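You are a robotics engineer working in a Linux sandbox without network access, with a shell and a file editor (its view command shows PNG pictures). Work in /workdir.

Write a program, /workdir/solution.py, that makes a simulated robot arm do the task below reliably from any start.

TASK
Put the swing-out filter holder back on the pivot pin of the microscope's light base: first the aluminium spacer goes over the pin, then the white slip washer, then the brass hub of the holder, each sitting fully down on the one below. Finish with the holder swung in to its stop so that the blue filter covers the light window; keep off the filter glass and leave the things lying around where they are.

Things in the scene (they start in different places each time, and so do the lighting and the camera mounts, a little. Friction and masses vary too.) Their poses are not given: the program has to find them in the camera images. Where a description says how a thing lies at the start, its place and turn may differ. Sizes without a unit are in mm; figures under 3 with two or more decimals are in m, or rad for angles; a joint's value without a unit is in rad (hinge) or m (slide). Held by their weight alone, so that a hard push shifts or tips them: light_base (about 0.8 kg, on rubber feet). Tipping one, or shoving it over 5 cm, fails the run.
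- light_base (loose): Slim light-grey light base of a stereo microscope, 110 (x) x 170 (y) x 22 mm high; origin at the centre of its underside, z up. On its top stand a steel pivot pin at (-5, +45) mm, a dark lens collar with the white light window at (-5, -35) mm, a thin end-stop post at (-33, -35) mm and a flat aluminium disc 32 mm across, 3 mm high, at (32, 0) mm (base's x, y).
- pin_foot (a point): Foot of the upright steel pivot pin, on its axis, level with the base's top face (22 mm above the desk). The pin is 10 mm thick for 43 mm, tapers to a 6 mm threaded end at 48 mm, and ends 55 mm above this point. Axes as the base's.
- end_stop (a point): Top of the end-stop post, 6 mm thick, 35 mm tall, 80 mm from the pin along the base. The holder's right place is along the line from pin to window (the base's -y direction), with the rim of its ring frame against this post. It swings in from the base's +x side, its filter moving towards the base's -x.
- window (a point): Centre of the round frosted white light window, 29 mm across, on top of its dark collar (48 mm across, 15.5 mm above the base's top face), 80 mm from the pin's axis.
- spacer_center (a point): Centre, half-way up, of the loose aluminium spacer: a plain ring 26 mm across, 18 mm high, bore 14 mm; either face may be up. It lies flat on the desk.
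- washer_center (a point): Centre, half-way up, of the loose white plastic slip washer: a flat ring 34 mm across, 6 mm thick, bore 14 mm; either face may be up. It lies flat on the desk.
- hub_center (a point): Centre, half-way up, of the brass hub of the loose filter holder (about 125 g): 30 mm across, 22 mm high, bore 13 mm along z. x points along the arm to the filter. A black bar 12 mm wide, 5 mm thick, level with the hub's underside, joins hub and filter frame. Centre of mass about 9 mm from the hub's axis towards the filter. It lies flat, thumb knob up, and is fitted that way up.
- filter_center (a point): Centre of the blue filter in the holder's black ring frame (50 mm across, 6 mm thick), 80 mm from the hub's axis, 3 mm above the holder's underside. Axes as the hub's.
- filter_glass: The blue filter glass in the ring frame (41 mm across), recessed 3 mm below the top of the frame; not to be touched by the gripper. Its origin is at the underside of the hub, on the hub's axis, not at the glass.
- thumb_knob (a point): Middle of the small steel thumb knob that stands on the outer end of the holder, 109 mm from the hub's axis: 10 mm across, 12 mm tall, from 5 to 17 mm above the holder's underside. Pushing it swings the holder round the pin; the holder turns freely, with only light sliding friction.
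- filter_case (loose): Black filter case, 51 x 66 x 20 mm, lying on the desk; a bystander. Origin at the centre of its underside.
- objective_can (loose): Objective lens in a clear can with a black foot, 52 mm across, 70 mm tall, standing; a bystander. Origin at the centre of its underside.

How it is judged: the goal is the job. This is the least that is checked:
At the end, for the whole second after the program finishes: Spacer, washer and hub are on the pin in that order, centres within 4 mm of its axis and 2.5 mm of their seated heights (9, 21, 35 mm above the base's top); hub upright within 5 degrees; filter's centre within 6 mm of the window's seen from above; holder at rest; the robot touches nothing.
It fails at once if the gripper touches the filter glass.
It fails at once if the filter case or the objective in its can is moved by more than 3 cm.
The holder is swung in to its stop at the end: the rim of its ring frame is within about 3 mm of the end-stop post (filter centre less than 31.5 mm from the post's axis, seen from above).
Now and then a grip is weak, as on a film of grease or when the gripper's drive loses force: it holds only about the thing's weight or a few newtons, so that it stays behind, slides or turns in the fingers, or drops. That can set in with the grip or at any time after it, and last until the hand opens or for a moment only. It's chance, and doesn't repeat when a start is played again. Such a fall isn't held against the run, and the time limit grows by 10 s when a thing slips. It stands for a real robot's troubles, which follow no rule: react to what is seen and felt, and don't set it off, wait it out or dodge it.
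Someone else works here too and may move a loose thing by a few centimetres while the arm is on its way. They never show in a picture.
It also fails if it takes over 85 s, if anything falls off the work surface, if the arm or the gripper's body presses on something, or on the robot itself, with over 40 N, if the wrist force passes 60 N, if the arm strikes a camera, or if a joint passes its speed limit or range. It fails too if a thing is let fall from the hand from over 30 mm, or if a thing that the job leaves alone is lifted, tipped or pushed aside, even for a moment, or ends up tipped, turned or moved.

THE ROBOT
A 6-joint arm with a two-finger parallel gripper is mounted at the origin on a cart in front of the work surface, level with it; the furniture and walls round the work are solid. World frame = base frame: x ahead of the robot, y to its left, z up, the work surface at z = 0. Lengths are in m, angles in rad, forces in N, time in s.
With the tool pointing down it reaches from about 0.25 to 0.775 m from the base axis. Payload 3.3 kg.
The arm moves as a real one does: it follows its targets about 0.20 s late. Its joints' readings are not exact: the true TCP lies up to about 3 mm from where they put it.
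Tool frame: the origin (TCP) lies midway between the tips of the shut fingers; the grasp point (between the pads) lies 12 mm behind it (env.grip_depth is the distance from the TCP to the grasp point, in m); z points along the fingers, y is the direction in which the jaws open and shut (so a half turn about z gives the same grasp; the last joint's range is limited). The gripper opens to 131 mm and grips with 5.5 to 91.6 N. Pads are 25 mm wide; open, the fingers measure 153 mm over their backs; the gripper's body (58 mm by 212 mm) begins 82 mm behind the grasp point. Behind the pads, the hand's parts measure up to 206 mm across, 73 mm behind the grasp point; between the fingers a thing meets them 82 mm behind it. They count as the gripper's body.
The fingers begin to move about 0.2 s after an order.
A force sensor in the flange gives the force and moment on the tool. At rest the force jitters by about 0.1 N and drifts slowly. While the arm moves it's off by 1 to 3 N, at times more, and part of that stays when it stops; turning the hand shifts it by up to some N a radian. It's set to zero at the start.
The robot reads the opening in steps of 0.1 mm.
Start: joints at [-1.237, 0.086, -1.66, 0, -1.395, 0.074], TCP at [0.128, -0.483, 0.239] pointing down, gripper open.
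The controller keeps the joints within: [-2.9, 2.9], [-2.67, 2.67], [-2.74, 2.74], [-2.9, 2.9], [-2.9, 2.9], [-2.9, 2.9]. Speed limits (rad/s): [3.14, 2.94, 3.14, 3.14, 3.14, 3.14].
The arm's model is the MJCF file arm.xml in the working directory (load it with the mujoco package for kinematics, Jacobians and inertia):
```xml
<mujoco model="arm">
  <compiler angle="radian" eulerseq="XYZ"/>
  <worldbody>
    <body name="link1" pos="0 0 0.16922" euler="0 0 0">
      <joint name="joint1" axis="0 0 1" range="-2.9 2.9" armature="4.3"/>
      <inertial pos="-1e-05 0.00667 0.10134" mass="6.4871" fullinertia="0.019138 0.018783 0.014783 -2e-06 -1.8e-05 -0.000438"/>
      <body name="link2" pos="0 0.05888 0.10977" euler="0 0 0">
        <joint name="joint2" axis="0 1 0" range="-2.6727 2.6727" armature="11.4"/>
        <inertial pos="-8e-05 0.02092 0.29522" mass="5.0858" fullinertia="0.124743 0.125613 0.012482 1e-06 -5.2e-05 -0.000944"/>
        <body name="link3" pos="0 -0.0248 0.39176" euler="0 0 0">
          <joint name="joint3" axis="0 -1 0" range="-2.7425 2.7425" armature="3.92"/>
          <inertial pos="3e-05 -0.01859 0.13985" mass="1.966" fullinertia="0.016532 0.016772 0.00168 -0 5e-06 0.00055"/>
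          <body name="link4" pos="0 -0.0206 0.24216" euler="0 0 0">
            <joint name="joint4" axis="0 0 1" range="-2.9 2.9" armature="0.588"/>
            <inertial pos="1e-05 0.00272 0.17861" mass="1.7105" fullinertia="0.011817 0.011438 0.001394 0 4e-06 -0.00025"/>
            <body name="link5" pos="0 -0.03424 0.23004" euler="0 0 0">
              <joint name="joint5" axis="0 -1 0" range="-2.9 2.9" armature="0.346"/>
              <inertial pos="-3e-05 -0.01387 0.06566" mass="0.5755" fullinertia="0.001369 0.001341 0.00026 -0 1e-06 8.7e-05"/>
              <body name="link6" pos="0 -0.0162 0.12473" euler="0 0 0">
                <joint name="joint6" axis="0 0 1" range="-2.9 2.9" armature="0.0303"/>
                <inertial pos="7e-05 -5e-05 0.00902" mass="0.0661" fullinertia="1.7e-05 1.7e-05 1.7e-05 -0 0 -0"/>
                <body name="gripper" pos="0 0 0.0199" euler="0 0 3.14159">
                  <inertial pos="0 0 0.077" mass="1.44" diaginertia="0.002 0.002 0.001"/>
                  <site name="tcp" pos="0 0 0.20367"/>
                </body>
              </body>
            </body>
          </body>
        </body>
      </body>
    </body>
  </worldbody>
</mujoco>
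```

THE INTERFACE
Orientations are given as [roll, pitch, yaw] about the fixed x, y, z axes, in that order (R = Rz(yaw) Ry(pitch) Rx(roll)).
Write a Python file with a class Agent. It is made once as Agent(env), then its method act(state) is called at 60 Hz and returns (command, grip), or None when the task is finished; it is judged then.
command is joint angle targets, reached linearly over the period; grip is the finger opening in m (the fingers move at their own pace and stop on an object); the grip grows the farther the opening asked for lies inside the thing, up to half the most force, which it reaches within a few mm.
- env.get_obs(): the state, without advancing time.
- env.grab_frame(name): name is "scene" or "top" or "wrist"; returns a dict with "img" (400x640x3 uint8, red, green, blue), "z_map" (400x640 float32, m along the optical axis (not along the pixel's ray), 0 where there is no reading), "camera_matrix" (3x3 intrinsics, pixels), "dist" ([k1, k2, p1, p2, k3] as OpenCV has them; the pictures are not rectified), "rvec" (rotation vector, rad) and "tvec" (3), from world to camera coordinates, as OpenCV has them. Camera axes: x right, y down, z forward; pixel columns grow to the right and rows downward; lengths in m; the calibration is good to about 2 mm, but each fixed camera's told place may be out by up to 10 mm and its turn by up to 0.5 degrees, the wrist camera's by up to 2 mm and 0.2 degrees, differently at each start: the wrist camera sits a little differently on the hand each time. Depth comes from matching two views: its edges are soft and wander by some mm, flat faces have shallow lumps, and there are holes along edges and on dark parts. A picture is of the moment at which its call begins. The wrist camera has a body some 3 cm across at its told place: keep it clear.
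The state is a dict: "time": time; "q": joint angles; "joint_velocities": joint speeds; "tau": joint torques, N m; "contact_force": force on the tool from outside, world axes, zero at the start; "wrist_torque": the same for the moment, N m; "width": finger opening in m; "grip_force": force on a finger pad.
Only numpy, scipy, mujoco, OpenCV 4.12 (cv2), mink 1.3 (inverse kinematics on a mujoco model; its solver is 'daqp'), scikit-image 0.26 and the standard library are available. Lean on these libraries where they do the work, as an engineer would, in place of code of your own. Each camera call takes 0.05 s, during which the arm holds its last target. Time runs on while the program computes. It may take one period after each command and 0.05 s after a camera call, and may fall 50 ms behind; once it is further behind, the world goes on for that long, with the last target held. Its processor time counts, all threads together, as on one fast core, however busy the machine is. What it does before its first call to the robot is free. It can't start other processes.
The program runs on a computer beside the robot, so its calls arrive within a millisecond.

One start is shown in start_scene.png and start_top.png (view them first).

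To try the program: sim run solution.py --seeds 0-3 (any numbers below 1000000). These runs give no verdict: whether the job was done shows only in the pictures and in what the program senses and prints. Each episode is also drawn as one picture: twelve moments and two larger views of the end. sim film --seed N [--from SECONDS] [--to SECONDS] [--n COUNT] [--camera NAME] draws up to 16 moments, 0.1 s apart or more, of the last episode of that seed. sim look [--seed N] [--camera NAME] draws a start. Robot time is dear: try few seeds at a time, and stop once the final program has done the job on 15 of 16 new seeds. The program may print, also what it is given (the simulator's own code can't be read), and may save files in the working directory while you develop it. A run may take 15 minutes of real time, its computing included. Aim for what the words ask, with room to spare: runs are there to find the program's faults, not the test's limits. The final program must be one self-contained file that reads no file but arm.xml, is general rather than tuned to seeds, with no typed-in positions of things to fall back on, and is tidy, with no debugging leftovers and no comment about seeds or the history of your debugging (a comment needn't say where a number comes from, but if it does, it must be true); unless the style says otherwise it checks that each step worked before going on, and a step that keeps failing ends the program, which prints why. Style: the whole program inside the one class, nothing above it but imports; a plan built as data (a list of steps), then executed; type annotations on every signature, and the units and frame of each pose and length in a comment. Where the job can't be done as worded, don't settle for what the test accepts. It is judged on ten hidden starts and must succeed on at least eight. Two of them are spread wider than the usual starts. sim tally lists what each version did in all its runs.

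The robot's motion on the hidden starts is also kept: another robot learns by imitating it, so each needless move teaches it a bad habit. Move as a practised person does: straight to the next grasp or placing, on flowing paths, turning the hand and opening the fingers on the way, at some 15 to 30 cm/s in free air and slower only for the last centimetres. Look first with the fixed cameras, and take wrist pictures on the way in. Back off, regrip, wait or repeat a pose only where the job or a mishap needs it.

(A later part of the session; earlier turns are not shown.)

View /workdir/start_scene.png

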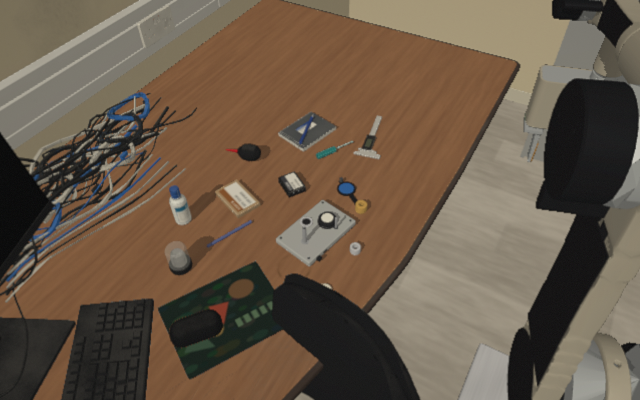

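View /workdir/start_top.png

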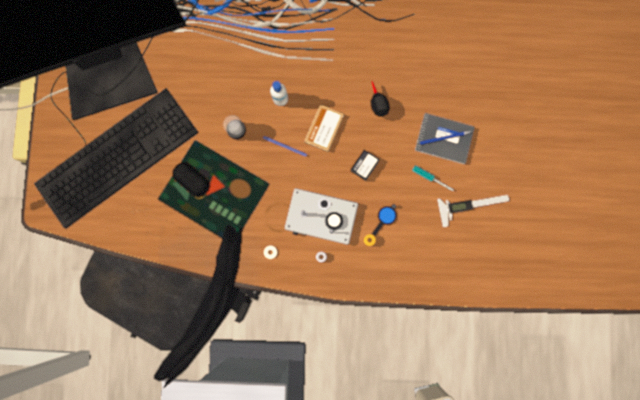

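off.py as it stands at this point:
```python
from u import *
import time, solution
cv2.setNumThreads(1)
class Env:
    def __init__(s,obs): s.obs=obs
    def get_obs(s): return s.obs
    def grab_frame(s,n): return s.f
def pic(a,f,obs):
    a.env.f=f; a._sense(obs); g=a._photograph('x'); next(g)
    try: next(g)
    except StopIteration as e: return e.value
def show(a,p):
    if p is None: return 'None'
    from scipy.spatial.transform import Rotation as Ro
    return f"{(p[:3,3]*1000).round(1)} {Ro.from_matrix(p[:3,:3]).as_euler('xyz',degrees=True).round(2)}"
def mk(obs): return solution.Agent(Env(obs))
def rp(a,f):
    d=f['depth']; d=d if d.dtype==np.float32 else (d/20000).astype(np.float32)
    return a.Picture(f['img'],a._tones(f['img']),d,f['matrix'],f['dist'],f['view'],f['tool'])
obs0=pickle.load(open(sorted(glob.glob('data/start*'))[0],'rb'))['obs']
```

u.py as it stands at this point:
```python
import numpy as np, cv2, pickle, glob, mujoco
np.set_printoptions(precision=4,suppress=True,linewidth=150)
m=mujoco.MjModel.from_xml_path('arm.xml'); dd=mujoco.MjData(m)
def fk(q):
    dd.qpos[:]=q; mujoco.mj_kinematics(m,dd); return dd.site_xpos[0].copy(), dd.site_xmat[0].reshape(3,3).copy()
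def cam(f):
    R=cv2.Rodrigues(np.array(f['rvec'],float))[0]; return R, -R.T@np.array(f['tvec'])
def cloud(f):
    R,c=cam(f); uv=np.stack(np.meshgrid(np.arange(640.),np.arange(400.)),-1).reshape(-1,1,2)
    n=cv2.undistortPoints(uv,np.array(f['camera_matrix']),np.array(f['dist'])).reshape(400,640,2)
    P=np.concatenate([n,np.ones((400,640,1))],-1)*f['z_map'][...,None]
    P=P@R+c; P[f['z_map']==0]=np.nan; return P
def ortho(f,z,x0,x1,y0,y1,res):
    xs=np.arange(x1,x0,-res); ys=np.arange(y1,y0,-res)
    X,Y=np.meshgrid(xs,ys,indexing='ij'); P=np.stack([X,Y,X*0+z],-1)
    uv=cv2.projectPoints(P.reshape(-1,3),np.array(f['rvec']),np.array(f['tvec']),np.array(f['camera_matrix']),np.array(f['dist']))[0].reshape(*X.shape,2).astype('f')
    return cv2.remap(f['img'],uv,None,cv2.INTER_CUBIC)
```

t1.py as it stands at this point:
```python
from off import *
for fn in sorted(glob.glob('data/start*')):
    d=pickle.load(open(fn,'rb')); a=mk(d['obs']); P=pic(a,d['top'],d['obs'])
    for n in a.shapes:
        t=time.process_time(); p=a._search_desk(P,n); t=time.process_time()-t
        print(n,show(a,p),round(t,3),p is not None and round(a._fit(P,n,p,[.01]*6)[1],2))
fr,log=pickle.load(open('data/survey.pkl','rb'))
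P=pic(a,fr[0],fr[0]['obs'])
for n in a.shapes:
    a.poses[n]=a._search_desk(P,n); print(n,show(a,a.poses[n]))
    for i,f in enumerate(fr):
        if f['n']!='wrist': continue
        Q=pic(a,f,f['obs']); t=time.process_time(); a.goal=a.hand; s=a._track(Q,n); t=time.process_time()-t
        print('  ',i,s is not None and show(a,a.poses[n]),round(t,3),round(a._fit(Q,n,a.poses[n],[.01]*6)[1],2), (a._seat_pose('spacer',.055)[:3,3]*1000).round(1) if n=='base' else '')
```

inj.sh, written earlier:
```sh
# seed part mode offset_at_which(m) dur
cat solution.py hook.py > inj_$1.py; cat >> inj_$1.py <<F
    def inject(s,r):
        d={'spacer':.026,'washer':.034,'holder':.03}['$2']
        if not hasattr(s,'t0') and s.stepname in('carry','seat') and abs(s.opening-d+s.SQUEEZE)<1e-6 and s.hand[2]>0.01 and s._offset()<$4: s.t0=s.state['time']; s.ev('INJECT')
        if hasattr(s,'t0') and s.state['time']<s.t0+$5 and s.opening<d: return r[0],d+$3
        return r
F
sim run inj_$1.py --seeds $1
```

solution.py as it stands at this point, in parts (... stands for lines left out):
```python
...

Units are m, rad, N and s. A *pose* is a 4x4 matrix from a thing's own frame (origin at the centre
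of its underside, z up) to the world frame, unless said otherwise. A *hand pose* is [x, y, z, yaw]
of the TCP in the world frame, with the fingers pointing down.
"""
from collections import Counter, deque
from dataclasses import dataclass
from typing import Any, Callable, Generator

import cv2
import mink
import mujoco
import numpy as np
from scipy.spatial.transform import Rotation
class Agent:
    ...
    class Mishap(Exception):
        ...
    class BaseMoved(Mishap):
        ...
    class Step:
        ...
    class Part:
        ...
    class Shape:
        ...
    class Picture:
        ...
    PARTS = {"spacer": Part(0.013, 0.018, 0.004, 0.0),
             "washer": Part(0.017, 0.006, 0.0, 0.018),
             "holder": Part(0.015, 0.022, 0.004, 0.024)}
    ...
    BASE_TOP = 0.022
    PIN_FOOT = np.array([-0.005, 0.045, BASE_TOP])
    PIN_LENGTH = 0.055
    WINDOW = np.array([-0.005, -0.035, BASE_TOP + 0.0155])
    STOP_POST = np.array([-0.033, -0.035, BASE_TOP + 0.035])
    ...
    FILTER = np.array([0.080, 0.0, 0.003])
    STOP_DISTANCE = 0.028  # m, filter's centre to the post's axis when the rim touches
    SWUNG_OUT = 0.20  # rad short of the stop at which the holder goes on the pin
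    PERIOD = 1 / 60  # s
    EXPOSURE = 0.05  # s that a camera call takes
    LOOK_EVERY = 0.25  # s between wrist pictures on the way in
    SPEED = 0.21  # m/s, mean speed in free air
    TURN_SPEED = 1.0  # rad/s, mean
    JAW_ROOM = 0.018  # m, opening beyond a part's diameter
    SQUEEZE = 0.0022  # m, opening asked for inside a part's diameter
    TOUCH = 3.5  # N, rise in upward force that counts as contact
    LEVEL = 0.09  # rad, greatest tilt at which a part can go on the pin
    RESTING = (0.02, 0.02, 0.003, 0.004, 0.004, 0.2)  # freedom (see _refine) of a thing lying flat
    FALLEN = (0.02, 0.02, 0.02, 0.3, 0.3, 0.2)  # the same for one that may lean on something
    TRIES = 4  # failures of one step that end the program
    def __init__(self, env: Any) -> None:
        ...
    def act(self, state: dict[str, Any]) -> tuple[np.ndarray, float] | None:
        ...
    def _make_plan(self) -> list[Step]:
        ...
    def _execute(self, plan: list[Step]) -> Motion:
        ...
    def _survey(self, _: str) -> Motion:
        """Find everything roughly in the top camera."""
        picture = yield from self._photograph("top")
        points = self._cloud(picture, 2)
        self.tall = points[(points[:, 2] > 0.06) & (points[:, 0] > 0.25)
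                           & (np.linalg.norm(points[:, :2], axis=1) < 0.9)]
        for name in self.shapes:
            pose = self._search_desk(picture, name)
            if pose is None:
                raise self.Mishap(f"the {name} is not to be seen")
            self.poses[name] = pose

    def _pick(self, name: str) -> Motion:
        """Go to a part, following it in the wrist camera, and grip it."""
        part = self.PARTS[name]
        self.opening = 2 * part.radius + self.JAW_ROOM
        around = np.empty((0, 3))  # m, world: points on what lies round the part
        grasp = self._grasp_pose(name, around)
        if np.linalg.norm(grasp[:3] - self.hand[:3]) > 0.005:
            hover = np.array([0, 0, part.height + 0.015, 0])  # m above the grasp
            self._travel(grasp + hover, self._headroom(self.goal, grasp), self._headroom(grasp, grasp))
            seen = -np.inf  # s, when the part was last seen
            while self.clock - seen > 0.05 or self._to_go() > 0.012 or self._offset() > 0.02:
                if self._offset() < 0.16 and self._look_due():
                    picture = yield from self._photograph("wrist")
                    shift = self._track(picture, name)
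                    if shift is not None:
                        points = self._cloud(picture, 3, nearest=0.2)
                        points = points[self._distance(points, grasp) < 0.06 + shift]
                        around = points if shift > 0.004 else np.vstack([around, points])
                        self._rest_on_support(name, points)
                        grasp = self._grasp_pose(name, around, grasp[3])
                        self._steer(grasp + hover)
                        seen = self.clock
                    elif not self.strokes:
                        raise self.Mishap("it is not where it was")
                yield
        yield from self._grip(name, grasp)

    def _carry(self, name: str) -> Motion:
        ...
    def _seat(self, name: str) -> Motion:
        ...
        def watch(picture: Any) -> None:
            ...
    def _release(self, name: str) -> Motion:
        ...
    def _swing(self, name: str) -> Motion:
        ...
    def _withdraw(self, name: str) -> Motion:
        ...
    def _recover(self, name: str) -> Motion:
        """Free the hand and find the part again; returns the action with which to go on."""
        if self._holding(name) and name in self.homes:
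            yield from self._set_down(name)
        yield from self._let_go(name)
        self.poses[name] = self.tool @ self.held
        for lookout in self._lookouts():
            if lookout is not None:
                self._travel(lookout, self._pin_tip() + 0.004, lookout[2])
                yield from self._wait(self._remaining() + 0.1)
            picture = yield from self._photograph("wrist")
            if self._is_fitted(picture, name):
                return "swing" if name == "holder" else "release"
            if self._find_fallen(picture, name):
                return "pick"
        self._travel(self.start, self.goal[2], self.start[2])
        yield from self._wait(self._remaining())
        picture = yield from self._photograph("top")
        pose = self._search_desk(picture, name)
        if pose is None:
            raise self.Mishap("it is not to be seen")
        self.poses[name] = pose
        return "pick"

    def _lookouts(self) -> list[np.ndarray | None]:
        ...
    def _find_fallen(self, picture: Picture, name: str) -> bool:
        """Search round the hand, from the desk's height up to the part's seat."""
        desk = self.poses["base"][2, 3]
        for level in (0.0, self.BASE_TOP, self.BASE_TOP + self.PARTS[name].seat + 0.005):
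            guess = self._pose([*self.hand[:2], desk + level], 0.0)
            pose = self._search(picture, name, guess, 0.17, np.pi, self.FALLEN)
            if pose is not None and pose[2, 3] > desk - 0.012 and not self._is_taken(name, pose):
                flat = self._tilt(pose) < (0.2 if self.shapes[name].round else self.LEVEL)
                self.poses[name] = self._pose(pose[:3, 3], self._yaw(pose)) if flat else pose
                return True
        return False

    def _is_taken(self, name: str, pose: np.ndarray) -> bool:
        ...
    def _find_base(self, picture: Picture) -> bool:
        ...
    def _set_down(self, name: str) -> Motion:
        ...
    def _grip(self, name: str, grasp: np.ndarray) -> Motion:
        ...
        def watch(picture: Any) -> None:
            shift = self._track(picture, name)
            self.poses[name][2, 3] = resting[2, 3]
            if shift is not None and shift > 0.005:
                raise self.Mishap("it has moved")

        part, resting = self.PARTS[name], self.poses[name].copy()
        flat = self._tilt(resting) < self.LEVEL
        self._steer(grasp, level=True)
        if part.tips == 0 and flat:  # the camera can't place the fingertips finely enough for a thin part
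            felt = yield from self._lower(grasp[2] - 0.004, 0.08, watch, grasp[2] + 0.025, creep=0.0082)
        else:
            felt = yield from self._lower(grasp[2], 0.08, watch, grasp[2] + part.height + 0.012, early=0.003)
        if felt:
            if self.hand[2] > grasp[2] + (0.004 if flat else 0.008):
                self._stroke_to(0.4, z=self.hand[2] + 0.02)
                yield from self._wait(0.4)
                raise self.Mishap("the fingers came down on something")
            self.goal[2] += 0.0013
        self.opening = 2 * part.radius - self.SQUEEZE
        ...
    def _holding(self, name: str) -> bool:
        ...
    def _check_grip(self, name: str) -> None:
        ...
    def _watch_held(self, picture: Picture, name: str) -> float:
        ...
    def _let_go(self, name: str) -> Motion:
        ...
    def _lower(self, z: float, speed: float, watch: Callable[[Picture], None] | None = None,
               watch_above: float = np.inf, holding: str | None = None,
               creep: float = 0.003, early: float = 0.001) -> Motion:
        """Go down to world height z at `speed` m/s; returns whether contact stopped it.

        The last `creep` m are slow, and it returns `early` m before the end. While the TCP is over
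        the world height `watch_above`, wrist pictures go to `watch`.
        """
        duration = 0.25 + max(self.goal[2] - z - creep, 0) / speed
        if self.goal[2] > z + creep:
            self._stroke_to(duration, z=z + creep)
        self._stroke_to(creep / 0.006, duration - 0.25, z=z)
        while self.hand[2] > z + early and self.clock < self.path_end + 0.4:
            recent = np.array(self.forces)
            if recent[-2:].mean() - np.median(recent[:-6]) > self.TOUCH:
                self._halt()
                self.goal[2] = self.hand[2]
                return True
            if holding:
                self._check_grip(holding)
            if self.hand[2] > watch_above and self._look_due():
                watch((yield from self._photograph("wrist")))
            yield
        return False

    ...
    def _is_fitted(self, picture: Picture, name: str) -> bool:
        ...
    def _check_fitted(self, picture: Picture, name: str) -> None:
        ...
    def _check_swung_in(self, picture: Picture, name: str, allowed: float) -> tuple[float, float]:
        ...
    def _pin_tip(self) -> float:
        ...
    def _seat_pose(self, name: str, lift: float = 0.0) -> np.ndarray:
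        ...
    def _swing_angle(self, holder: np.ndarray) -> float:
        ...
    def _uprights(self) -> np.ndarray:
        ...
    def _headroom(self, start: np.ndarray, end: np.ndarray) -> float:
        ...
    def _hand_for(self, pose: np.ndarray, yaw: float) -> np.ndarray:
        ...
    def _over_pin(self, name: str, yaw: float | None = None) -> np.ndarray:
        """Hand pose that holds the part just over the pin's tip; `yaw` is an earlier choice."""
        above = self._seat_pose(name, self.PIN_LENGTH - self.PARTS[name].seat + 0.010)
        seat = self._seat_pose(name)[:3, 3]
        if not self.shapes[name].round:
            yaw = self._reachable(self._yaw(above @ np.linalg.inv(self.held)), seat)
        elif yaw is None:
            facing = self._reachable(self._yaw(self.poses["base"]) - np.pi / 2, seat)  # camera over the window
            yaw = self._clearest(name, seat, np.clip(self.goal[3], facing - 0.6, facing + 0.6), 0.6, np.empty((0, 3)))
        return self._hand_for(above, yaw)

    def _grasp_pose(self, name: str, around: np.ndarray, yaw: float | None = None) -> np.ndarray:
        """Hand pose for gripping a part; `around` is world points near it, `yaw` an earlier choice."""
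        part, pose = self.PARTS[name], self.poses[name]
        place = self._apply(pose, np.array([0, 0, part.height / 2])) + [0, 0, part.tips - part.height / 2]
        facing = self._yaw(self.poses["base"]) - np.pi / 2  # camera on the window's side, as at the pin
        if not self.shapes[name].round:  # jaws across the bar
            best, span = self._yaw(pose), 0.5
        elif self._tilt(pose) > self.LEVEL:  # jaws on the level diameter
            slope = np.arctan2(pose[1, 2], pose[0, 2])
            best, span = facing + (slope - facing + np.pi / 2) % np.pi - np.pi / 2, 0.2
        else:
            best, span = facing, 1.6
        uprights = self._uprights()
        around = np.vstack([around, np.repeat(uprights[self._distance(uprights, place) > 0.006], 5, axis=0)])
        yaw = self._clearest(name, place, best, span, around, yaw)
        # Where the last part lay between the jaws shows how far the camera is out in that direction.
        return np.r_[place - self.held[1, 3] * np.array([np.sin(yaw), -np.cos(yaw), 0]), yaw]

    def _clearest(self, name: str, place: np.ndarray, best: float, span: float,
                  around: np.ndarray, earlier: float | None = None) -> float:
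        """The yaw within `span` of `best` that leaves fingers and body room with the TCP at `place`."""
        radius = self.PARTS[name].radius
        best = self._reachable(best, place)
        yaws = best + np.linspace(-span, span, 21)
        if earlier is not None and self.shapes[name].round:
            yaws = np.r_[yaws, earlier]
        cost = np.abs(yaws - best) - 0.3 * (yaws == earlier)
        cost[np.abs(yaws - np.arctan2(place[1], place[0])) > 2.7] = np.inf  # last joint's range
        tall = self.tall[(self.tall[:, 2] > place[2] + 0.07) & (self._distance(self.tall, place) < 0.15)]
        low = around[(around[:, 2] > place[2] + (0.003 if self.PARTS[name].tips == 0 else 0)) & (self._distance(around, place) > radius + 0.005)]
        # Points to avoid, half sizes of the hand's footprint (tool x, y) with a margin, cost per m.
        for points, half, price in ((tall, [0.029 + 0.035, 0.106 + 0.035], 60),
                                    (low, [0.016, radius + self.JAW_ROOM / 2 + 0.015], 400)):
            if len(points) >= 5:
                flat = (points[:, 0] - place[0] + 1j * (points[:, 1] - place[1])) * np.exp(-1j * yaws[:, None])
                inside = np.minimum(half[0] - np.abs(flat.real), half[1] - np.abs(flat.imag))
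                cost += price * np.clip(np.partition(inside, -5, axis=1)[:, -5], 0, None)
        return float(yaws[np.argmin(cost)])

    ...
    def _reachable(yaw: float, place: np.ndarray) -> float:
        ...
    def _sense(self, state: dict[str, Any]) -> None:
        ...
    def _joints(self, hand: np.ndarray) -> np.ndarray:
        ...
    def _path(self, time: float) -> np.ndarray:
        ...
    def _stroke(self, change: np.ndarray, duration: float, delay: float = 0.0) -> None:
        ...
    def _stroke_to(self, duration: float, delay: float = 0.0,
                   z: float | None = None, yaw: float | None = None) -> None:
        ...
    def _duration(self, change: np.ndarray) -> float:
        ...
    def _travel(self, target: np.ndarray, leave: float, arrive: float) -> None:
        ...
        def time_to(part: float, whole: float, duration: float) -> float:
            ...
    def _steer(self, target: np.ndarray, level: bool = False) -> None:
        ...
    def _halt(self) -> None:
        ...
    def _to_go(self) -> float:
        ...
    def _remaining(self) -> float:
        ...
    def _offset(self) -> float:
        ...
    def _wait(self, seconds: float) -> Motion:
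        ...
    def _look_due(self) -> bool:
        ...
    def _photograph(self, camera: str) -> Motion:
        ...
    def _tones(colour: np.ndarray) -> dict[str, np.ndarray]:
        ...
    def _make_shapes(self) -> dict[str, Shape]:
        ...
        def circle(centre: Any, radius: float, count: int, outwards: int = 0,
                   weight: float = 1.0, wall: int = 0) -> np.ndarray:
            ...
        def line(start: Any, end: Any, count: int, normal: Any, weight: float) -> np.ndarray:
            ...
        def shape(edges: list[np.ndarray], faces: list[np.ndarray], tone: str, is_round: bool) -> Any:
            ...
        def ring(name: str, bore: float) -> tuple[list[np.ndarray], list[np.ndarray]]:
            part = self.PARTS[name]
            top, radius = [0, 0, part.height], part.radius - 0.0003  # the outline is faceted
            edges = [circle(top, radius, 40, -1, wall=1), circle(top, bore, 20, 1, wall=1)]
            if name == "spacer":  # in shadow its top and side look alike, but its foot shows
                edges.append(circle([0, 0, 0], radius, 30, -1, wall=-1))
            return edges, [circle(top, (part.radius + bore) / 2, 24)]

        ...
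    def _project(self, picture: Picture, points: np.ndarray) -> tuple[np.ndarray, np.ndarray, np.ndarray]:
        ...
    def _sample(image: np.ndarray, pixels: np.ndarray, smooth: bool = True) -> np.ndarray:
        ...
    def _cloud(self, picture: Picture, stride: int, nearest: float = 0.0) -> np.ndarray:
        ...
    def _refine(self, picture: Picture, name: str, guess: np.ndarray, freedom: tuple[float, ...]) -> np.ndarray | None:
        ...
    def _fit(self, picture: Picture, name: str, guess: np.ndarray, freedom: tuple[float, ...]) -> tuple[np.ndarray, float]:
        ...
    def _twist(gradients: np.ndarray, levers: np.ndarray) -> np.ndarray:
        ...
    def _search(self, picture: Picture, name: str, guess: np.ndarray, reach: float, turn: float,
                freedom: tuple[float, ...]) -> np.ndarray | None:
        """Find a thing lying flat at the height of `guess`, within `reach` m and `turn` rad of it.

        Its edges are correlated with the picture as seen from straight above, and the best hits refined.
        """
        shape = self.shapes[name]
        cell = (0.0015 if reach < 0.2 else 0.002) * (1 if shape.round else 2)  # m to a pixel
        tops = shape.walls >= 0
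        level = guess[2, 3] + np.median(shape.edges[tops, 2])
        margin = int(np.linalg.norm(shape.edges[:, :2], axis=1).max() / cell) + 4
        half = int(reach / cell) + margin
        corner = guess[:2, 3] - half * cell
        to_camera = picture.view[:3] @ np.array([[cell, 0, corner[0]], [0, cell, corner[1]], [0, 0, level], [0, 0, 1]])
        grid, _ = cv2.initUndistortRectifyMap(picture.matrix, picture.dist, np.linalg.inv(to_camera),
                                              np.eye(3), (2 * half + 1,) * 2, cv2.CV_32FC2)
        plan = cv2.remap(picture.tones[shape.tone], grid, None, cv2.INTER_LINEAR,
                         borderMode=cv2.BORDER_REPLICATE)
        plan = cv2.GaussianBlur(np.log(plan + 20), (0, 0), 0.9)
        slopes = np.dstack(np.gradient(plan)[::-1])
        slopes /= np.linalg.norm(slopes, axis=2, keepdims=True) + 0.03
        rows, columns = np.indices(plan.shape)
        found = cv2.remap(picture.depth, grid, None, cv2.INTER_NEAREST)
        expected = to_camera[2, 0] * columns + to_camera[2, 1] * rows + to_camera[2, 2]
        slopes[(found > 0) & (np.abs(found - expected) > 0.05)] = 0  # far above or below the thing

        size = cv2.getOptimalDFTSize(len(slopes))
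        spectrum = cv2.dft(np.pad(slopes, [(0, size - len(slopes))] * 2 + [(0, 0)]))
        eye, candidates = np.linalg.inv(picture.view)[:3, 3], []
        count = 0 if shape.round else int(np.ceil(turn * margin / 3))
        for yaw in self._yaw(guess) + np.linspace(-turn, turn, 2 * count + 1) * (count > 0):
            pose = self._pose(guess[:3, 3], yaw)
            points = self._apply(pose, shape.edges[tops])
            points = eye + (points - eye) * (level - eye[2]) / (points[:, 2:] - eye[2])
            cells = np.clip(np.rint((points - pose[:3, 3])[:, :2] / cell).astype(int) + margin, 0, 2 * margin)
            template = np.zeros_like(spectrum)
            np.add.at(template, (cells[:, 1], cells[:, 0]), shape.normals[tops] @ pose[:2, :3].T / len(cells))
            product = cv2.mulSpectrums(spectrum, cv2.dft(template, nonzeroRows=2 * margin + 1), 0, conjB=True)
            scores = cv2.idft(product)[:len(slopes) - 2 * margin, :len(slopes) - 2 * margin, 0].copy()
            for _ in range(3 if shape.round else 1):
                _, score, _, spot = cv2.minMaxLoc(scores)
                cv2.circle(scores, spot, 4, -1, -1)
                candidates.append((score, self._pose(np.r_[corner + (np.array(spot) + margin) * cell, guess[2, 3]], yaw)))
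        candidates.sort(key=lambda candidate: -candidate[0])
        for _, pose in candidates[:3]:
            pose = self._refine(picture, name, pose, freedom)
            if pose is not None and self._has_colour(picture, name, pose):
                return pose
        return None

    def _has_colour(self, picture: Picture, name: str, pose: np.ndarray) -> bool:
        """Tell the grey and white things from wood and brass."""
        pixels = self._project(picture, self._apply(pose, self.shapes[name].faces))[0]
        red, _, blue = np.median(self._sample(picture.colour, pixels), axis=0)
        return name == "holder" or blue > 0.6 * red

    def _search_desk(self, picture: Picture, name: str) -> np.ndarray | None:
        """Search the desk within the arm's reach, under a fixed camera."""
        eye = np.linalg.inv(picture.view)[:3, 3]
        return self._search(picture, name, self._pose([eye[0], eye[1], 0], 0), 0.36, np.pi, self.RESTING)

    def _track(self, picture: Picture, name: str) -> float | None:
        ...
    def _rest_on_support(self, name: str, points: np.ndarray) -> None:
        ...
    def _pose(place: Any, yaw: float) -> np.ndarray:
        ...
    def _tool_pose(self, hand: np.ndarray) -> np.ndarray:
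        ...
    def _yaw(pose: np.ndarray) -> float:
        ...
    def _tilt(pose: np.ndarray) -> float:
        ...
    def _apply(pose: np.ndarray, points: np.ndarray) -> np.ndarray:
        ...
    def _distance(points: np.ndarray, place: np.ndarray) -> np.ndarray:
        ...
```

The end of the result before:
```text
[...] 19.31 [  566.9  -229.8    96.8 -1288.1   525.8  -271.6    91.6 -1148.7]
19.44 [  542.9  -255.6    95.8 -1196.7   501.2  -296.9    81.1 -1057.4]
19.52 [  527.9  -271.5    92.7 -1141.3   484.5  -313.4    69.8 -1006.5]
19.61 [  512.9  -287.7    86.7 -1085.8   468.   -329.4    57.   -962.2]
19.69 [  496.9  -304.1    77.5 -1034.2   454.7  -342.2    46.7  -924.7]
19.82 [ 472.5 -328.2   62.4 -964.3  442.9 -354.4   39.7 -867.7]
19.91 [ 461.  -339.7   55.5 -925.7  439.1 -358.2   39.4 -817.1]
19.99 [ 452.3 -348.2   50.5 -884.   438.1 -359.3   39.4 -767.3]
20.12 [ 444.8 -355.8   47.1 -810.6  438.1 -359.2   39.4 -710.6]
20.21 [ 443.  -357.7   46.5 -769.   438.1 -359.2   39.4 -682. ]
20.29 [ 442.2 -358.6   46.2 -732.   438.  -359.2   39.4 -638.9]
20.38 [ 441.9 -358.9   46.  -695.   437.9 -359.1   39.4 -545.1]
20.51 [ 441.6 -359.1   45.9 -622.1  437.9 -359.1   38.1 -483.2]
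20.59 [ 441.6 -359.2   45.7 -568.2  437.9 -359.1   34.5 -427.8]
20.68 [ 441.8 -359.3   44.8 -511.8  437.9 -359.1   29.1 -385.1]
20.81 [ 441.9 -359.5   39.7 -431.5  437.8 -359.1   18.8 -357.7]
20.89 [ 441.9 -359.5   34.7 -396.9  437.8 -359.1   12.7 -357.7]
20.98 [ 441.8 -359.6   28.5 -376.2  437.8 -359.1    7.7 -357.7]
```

```bash
cd /workdir; cat > t4.py <<'E'
from off import *
a=mk(obs0)
L,F=pickle.load(open('data/r286916005577.pkl','rb')); F={f['i']:f for f in F}
for r in L[L[:,0]<21]:
    q=a._joints(r[5:9])
    if r[0]>19.9 and int(r[0]*60)%8==0: print(r[0].round(2),((fk(q)[0]-r[5:8])*1000).round(2),q, (a._joints(r[1:5])-q).round(4))
ims=[]
for i,n in ((32,'holder'),(33,'holder'),(34,'holder'),(39,'holder'),(12,'spacer')):
    if i not in F: continue
    f=F[i]; P=a._cloud(rp(a,f),1,0.2); a.poses=f['poses']; a._track(rp(a,f),n); c=a.poses[n][:3,3]; P=P-c; P=P[np.abs(P[:,:2]).max(1)<.05]
    im=np.zeros((400,400,3),np.uint8); col=cv2.applyColorMap(np.clip(P[:,2]/.025*255,0,255).astype('uint8')[:,None],cv2.COLORMAP_TURBO)[:,0]
    for p,k in zip(P,col): cv2.circle(im,(int(200-p[1]*4000),int(200-p[0]*4000)),2,k.tolist() if p[2]>.004 else (60,60,60),-1)
    cv2.circle(im,(200,200),80,(255,255,255)); ims.append(im)
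cv2.imwrite('m.png',np.hstack(ims))
E
python3 t4.py
```

View /workdir/m.png

```text
20.01 [ 0. -0.  0.] [-0.6215  0.4296 -1.6928 -0.     -1.0192  0.1369] [ 0.0271 -0.0049  0.0188 -0.     -0.0237  0.1437]
20.14 [ 0.  0. -0.] [-0.6214  0.4296 -1.6929 -0.     -1.0191  0.0834] [ 0.0105 -0.0034  0.0139 -0.     -0.0173  0.1076]
20.27 [-0.  0. -0.] [-0.6215  0.4294 -1.6931 -0.     -1.0191  0.0274] [ 0.0054 -0.0027  0.0132 -0.     -0.0159  0.0958]
20.54 [-0.  0.  0.] [-0.6216  0.4325 -1.6949 -0.     -1.0142 -0.1617] [ 0.0037 -0.0057  0.014  -0.     -0.0198  0.145 ]
20.68 [-0.  0. -0.] [-0.6216  0.4431 -1.6994 -0.     -0.999  -0.2365] [ 0.0037 -0.0144  0.0188 -0.     -0.0332  0.1304]
20.81 [-0.  0. -0.] [-0.6216  0.4577 -1.7047 -0.     -0.9791 -0.2639] [ 0.0037 -0.0216  0.0218 -0.     -0.0434  0.0775]
20.94 [-0.  0. -0.] [-0.6216  0.4711 -1.709  -0.     -0.9615 -0.2639] [ 0.0036 -0.0235  0.021  -0.     -0.0446  0.0289]
```

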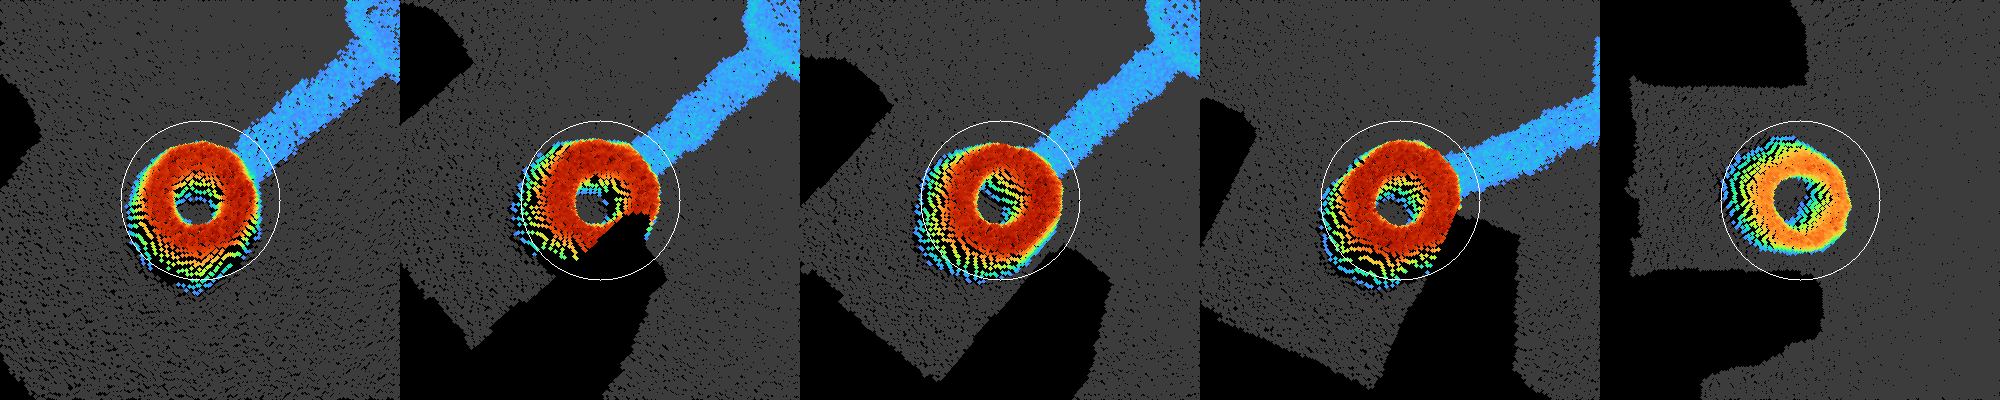

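```bash
cd /workdir; cat > t5.py <<'E'
from u import *
import sys,os
for fn in sorted(glob.glob('data/r*.pkl'),key=os.path.getmtime)[-int(sys.argv[1]):]:
    L,F=pickle.load(open(fn,'rb')); out=[]
    for l in open(fn[:-3]+'txt'):
        if '== seat' in l:
            t=float(l.split()[0]); S=L[(L[:,0]>=t)&(L[:,0]<t+1.5)]; z0=S[0,7]
            e=[np.linalg.norm(S[k,1:3]-S[-1,5:7])*1000 for k in (np.argmax(S[:,3]<z0-d) for d in (.009,.015,.022,.035))]
            out.append(str(np.round(e,1))+' Fxy %.1f'%np.linalg.norm(S[:,9:11]-np.median(S[:,9:11],0),axis=1).max())
    print(fn[5:11],*out)
E
python3 t5.py 6
```

```text
r97709 [1.8 1.3 0.4 0.1] Fxy 1.3 [0.6 1.8 0.9 0. ] Fxy 1.6 [1.7 1.2 0.4 0.1] Fxy 1.6
r98434 [1.4 1.5 0.6 0.1] Fxy 1.5 [1.1 1.7 0.8 0.2] Fxy 1.4 [1.9 1.2 0.3 0.1] Fxy 1.4
r99291 [1.7 1.6 0.6 0.1] Fxy 1.7 [1.9 1.  0.3 0. ] Fxy 1.7 [0.9 0.4 0.1 0.1] Fxy 1.5 [2.8 2.8 2.8 0.2] Fxy 1.2
r28079 [1.9 1.3 0.5 0.1] Fxy 1.8 [0.6 1.9 1.  0.1] Fxy 1.3 [1.9 0.8 0.2 0.1] Fxy 1.8
r19978 [1.1 1.6 0.7 0.1] Fxy 1.5 [1.5 1.5 0.6 0. ] Fxy 1.1 [1.9 1.2 0.3 0.1] Fxy 1.7
r28691 [1.7 1.4 0.5 0.1] Fxy 1.8 [1.4 1.6 0.5 0. ] Fxy 1.1 [1.7 1.3 0.3 0. ] Fxy 1.5
```

```bash
cd /workdir; python3 -c "
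from u import *
for fn in ('r286916005577','r199785414749'):
  L,F=pickle.load(open('data/'+fn+'.pkl','rb')); k=np.argmax(L[:,11]>5)
  for r in L[k-40:k+45:3]: print(r[0].round(2),(r[[3,7,15]]*1000).round(2),r[[9,11,17]].round(1))"
```

```text
13.74 [ 9.89  1.83 51.98] [ 0.6 -0.3  0. ]
13.79 [ 7.4   1.55 51.98] [ 0.8 -0.   0. ]
13.84 [ 5.35  1.22 51.98] [ 0.1 -0.4  0. ]
13.89 [ 3.86  0.86 51.98] [ 0.8 -0.   0. ]
13.94 [ 2.87  0.46 51.98] [1.1 0.1 0. ]
13.99 [ 2.24  0.04 51.98] [1.2 0.6 0. ]
14.04 [ 1.77 -0.4  51.98] [ 1.4 -0.1  0. ]
14.09 [ 1.34 -0.86 51.98] [1.5 0.7 0. ]
14.14 [ 0.92 -1.33 51.98] [1.5 0.8 0. ]
14.19 [ 0.45 -1.8  51.98] [2.2 0.8 0. ]
14.24 [-0.05 -2.27 51.98] [1.3 0.9 0. ]
14.29 [-0.57 -2.72 51.98] [0.8 0.6 0. ]
14.34 [-1.08 -3.17 51.98] [1.2 0.4 0. ]
14.39 [-1.59 -3.59 51.98] [1.1 2.6 1.6]
14.44 [-1.69 -0.34 51.98] [ 0.4 20.1  9.9]
14.49 [-1.69 -0.34 51.98] [ 0.6 20.2  9.9]
14.54 [-1.69 -0.34 51.98] [ 0.4 20.2  9.9]
14.59 [-1.68 -0.34 51.98] [ 0.6 20.5  9.9]
14.64 [-1.73 -0.34 49.46] [-15.   24.4  12.2]
14.69 [-1.71 -0.34 41.06] [-7.4 19.6  9.6]
14.74 [-1.71 -0.34 35.18] [-6.8 18.9  9.5]
14.79 [-1.71 -0.2  33.18] [-6.6 19.  15.1]
14.89 [-1.7   1.81 32.44] [-6.6 18.6 28.3]
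14.94 [-1.71  6.12 32.44] [-6.8 19.  28.6]
14.99 [-1.69 12.5  32.44] [-5.2 13.3 27. ]
15.04 [-1.27 20.59 32.34] [ 1.1 -0.2 23.2]
15.09 [ 0.31 29.92 32.34] [ 1.  -1.  23.7]
15.19 [ 9.91 50.21 32.34] [-1.8 -2.2 23.8]
15.24 [18.05 60.02 32.34] [ 0.2 -1.  23.8]
3.18 [22.6   8.08 44.  ] [1.5 0.1 0. ]
3.22 [18.64  6.41 44.  ] [2.  0.8 0. ]
3.28 [14.99  5.62 44.  ] [2.5 0.6 0. ]
3.32 [11.89  5.16 44.  ] [2.4 0.4 0. ]
3.38 [ 9.52  4.75 44.  ] [2.  0.9 0. ]
3.42 [ 7.83  4.44 44.  ] [2.  0.8 0. ]
3.48 [ 6.71  4.25 44.  ] [2.3 0.8 0. ]
3.52 [ 5.99  4.19 44.  ] [2.1 0.5 0. ]
3.58 [ 5.5   4.19 44.  ] [2.2 0.9 0. ]
3.62 [ 5.15  4.19 44.  ] [2.6 0.8 0. ]
3.68 [ 4.91  4.19 43.16] [2.1 1.  0. ]
3.72 [ 4.75  4.19 36.12] [2.7 0.9 0. ]
3.78 [ 4.62  4.19 28.35] [2.6 1.3 0.3]
3.82 [ 4.56  4.19 25.62] [ 1.6  4.2 27.9]
3.92 [ 4.56  5.38 25.1 ] [ 1.   5.7 45.8]
3.98 [ 4.55  8.86 25.1 ] [ 1.1  5.4 45.8]
4.03 [ 4.55 14.48 25.1 ] [ 1.1  5.4 45.8]
4.08 [ 4.57 21.95 25.1 ] [ 1.5  3.2 45.8]
4.12 [ 5.27 30.91 25.1 ] [ 3.3 -0.7 45.8]
4.18 [ 7.62 51.44 25.1 ] [ 1.4 -1.7 45.8]
4.28 [19.75 62.   25.1 ] [ 1.4 -1.2 45.8]
4.32 [28.1  72.05 25.1 ] [ 1.4 -1.4 45.8]
4.38 [37.29 81.1  25.1 ] [ 0.9 -0.4 45.8]
4.42 [46.94 88.7  25.1 ] [ 1.9 -1.  45.8]
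4.47 [56.64 94.48 25.1 ] [ 1.3  0.5 45.8]
4.58 [76.42 99.5  25.1 ] [ 2.   0.4 45.8]
4.62 [84.49 99.51 25.1 ] [ 3.1  0.6 45.8]
4.68 [90.47 99.51 25.1 ] [ 1.6  0.6 45.8]
4.72 [94.5  99.51 25.1 ] [ 2.1  0.7 45.8]
```

```bash
cd /workdir; python3 - <<'E'
s=open('solution.py').read()
def rep(a,b):
    global s
    assert s.count(a)==1,(s.count(a),a); s=s.replace(a,b)
rep("            self.goal[2] += 0.0013\n","""            self._stroke_to(0.05, z=self.hand[2] + 0.004)  # a short tug frees the joints' friction
            self._stroke_to(0.05, 0.12, z=self.hand[2] + 0.0006)
""")
rep("while self.hand[2] > z + early and self.clock","while max(self.hand[2], self._path(self.clock)[2]) > z + early and self.clock")
rep("self.PARTS[name].seat + 0.010)","self.PARTS[name].seat + 0.013)")
rep("            self.poses[name] = pose\n\n    def _pick","            self.poses[name] = pose\n\n    def _pick")
rep('''        return self._search(picture, name, self._pose([eye[0], eye[1], 0], 0), 0.36, np.pi, self.RESTING)''','''        pose = self._search(picture, name, self._pose([eye[0], eye[1], 0], 0), 0.36, np.pi, self.RESTING)
        return None if pose is None else self._pose([*pose[:2, 3], 0.0], self._yaw(pose))''')
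rep('''        desk = self.poses["base"][2, 3]
''','')
rep("desk + level], 0.0)","level], 0.0)"); rep("> desk - 0.012","> -0.012")
rep("best, span = self._yaw(pose), 0.5","best, span = self._yaw(pose), 0.35")
rep('''        radius = self.PARTS[name].radius
        best''','''        part = self.PARTS[name]
        best''')
rep('''        low = around[(around[:, 2] > place[2] + (0.003 if self.PARTS[name].tips == 0 else 0)) & (self._distance(around, place) > radius + 0.005)]''','''        blur = 0.004 + 0.4 * part.height  # m by which the depth map widens the part itself
        low = around[(around[:, 2] > place[2] - part.tips + 0.004)
                     & (self._distance(around, place) > part.radius + blur)]''')
rep("[0.016, radius + self.JAW_ROOM","[0.016, part.radius + self.JAW_ROOM")
rep('''        for _, pose in candidates[:3]:
            pose = self._refine(picture, name, pose, freedom)
            if pose is not None and self._has_colour(picture, name, pose):
                return pose
        return None
''','''        fits = [self._fit(picture, name, pose, freedom) for _, pose in candidates[:3]]
        fits = [(match, pose) for pose, match in fits
                if match > (0.7 if shape.round else 0.6) and self._is_plausible(picture, name, pose)]
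        return max(fits, key=itemgetter(0))[1] if fits else None
''')
rep("candidates.sort(key=lambda candidate: -candidate[0])","candidates.sort(key=itemgetter(0), reverse=True)")
rep("from typing","from operator import itemgetter\nfrom typing")
i=s.index("    def _has_colour"); j=s.index("    def _search_desk")
s=s[:i]+'''    def _is_plausible(self, picture: Picture, name: str, pose: np.ndarray) -> bool:
        """Whether a thing's faces are at the right depth and, if pale, not the colour of wood or brass."""
        shape = self.shapes[name]
        pixels, depths, _ = self._project(picture, self._apply(pose, shape.faces))
        at_depth = np.abs(self._sample(picture.depth, pixels, smooth=False) - depths) < 0.015 * depths
        red, _, blue = np.median(self._sample(picture.colour, pixels), axis=0)
        return bool(at_depth.mean() > 0.25 and (shape.tone != "pale" or blue > 0.6 * red))

'''+s[j:]
open('solution.py','w').write(s)
E
python3 t1.py | head -32 | grep -c None
bash inj.sh 22 washer 0.003 0.085 0.2 & bash inj.sh 23 spacer 0.003 0.09 0.2 & bash inj.sh 24 holder 0.003 0.13 0.2 & wait
```

```text
0
seed 23: stopped at 3.44 s: the force at the wrist passed 60 N (3.44 s, 0.12 s of it while the program computed)
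  peaks (forces smoothed over 0.04 s; joint_speed as a share of its limit): {'wrist_N': 63.47, 'joint_speed': 0.3}; upsets: ['spacer was moved 27 mm at 1.6 s']
seed 23 drawn, picture: /workdir/pics/film_27_23.png
1 run
seed 22: ran (27.07 s, 0.11 s of it while the program computed)
  peaks (forces smoothed over 0.04 s; joint_speed as a share of its limit): {'wrist_N': 25.29, 'joint_speed': 0.52}
  printed:
    11.4 s: seat washer: the fingers are empty
    Rim 0.9 mm from the stop, filter 0.9 mm from the window's centre.
    25.7 s: done.
    /workdir/data/r491596952341
seed 24: ran (24.86 s, 0.59 s of it while the program computed)
  peaks (forces smoothed over 0.04 s; joint_speed as a share of its limit): {'wrist_N': 42.88, 'joint_speed': 0.51}; upsets: ['spacer was moved 35 mm at 1.4 s']
  printed:
    16.7 s: carry holder: it has turned in the fingers
    19.4 s: pick holder: the fingers came down on something
    20.7 s: pick holder: the fingers came down on something
    22.3 s: pick holder: the fingers came down on something
    23.6 s: pick holder: the fingers came down on something
    Giving up: 'pick holder' keeps failing.
    /workdir/data/r492341010192
seed 22 drawn, picture: /workdir/pics/film_25_22.png
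1 run
seed 24 drawn, picture: /workdir/pics/film_26_24.png
1 run
```

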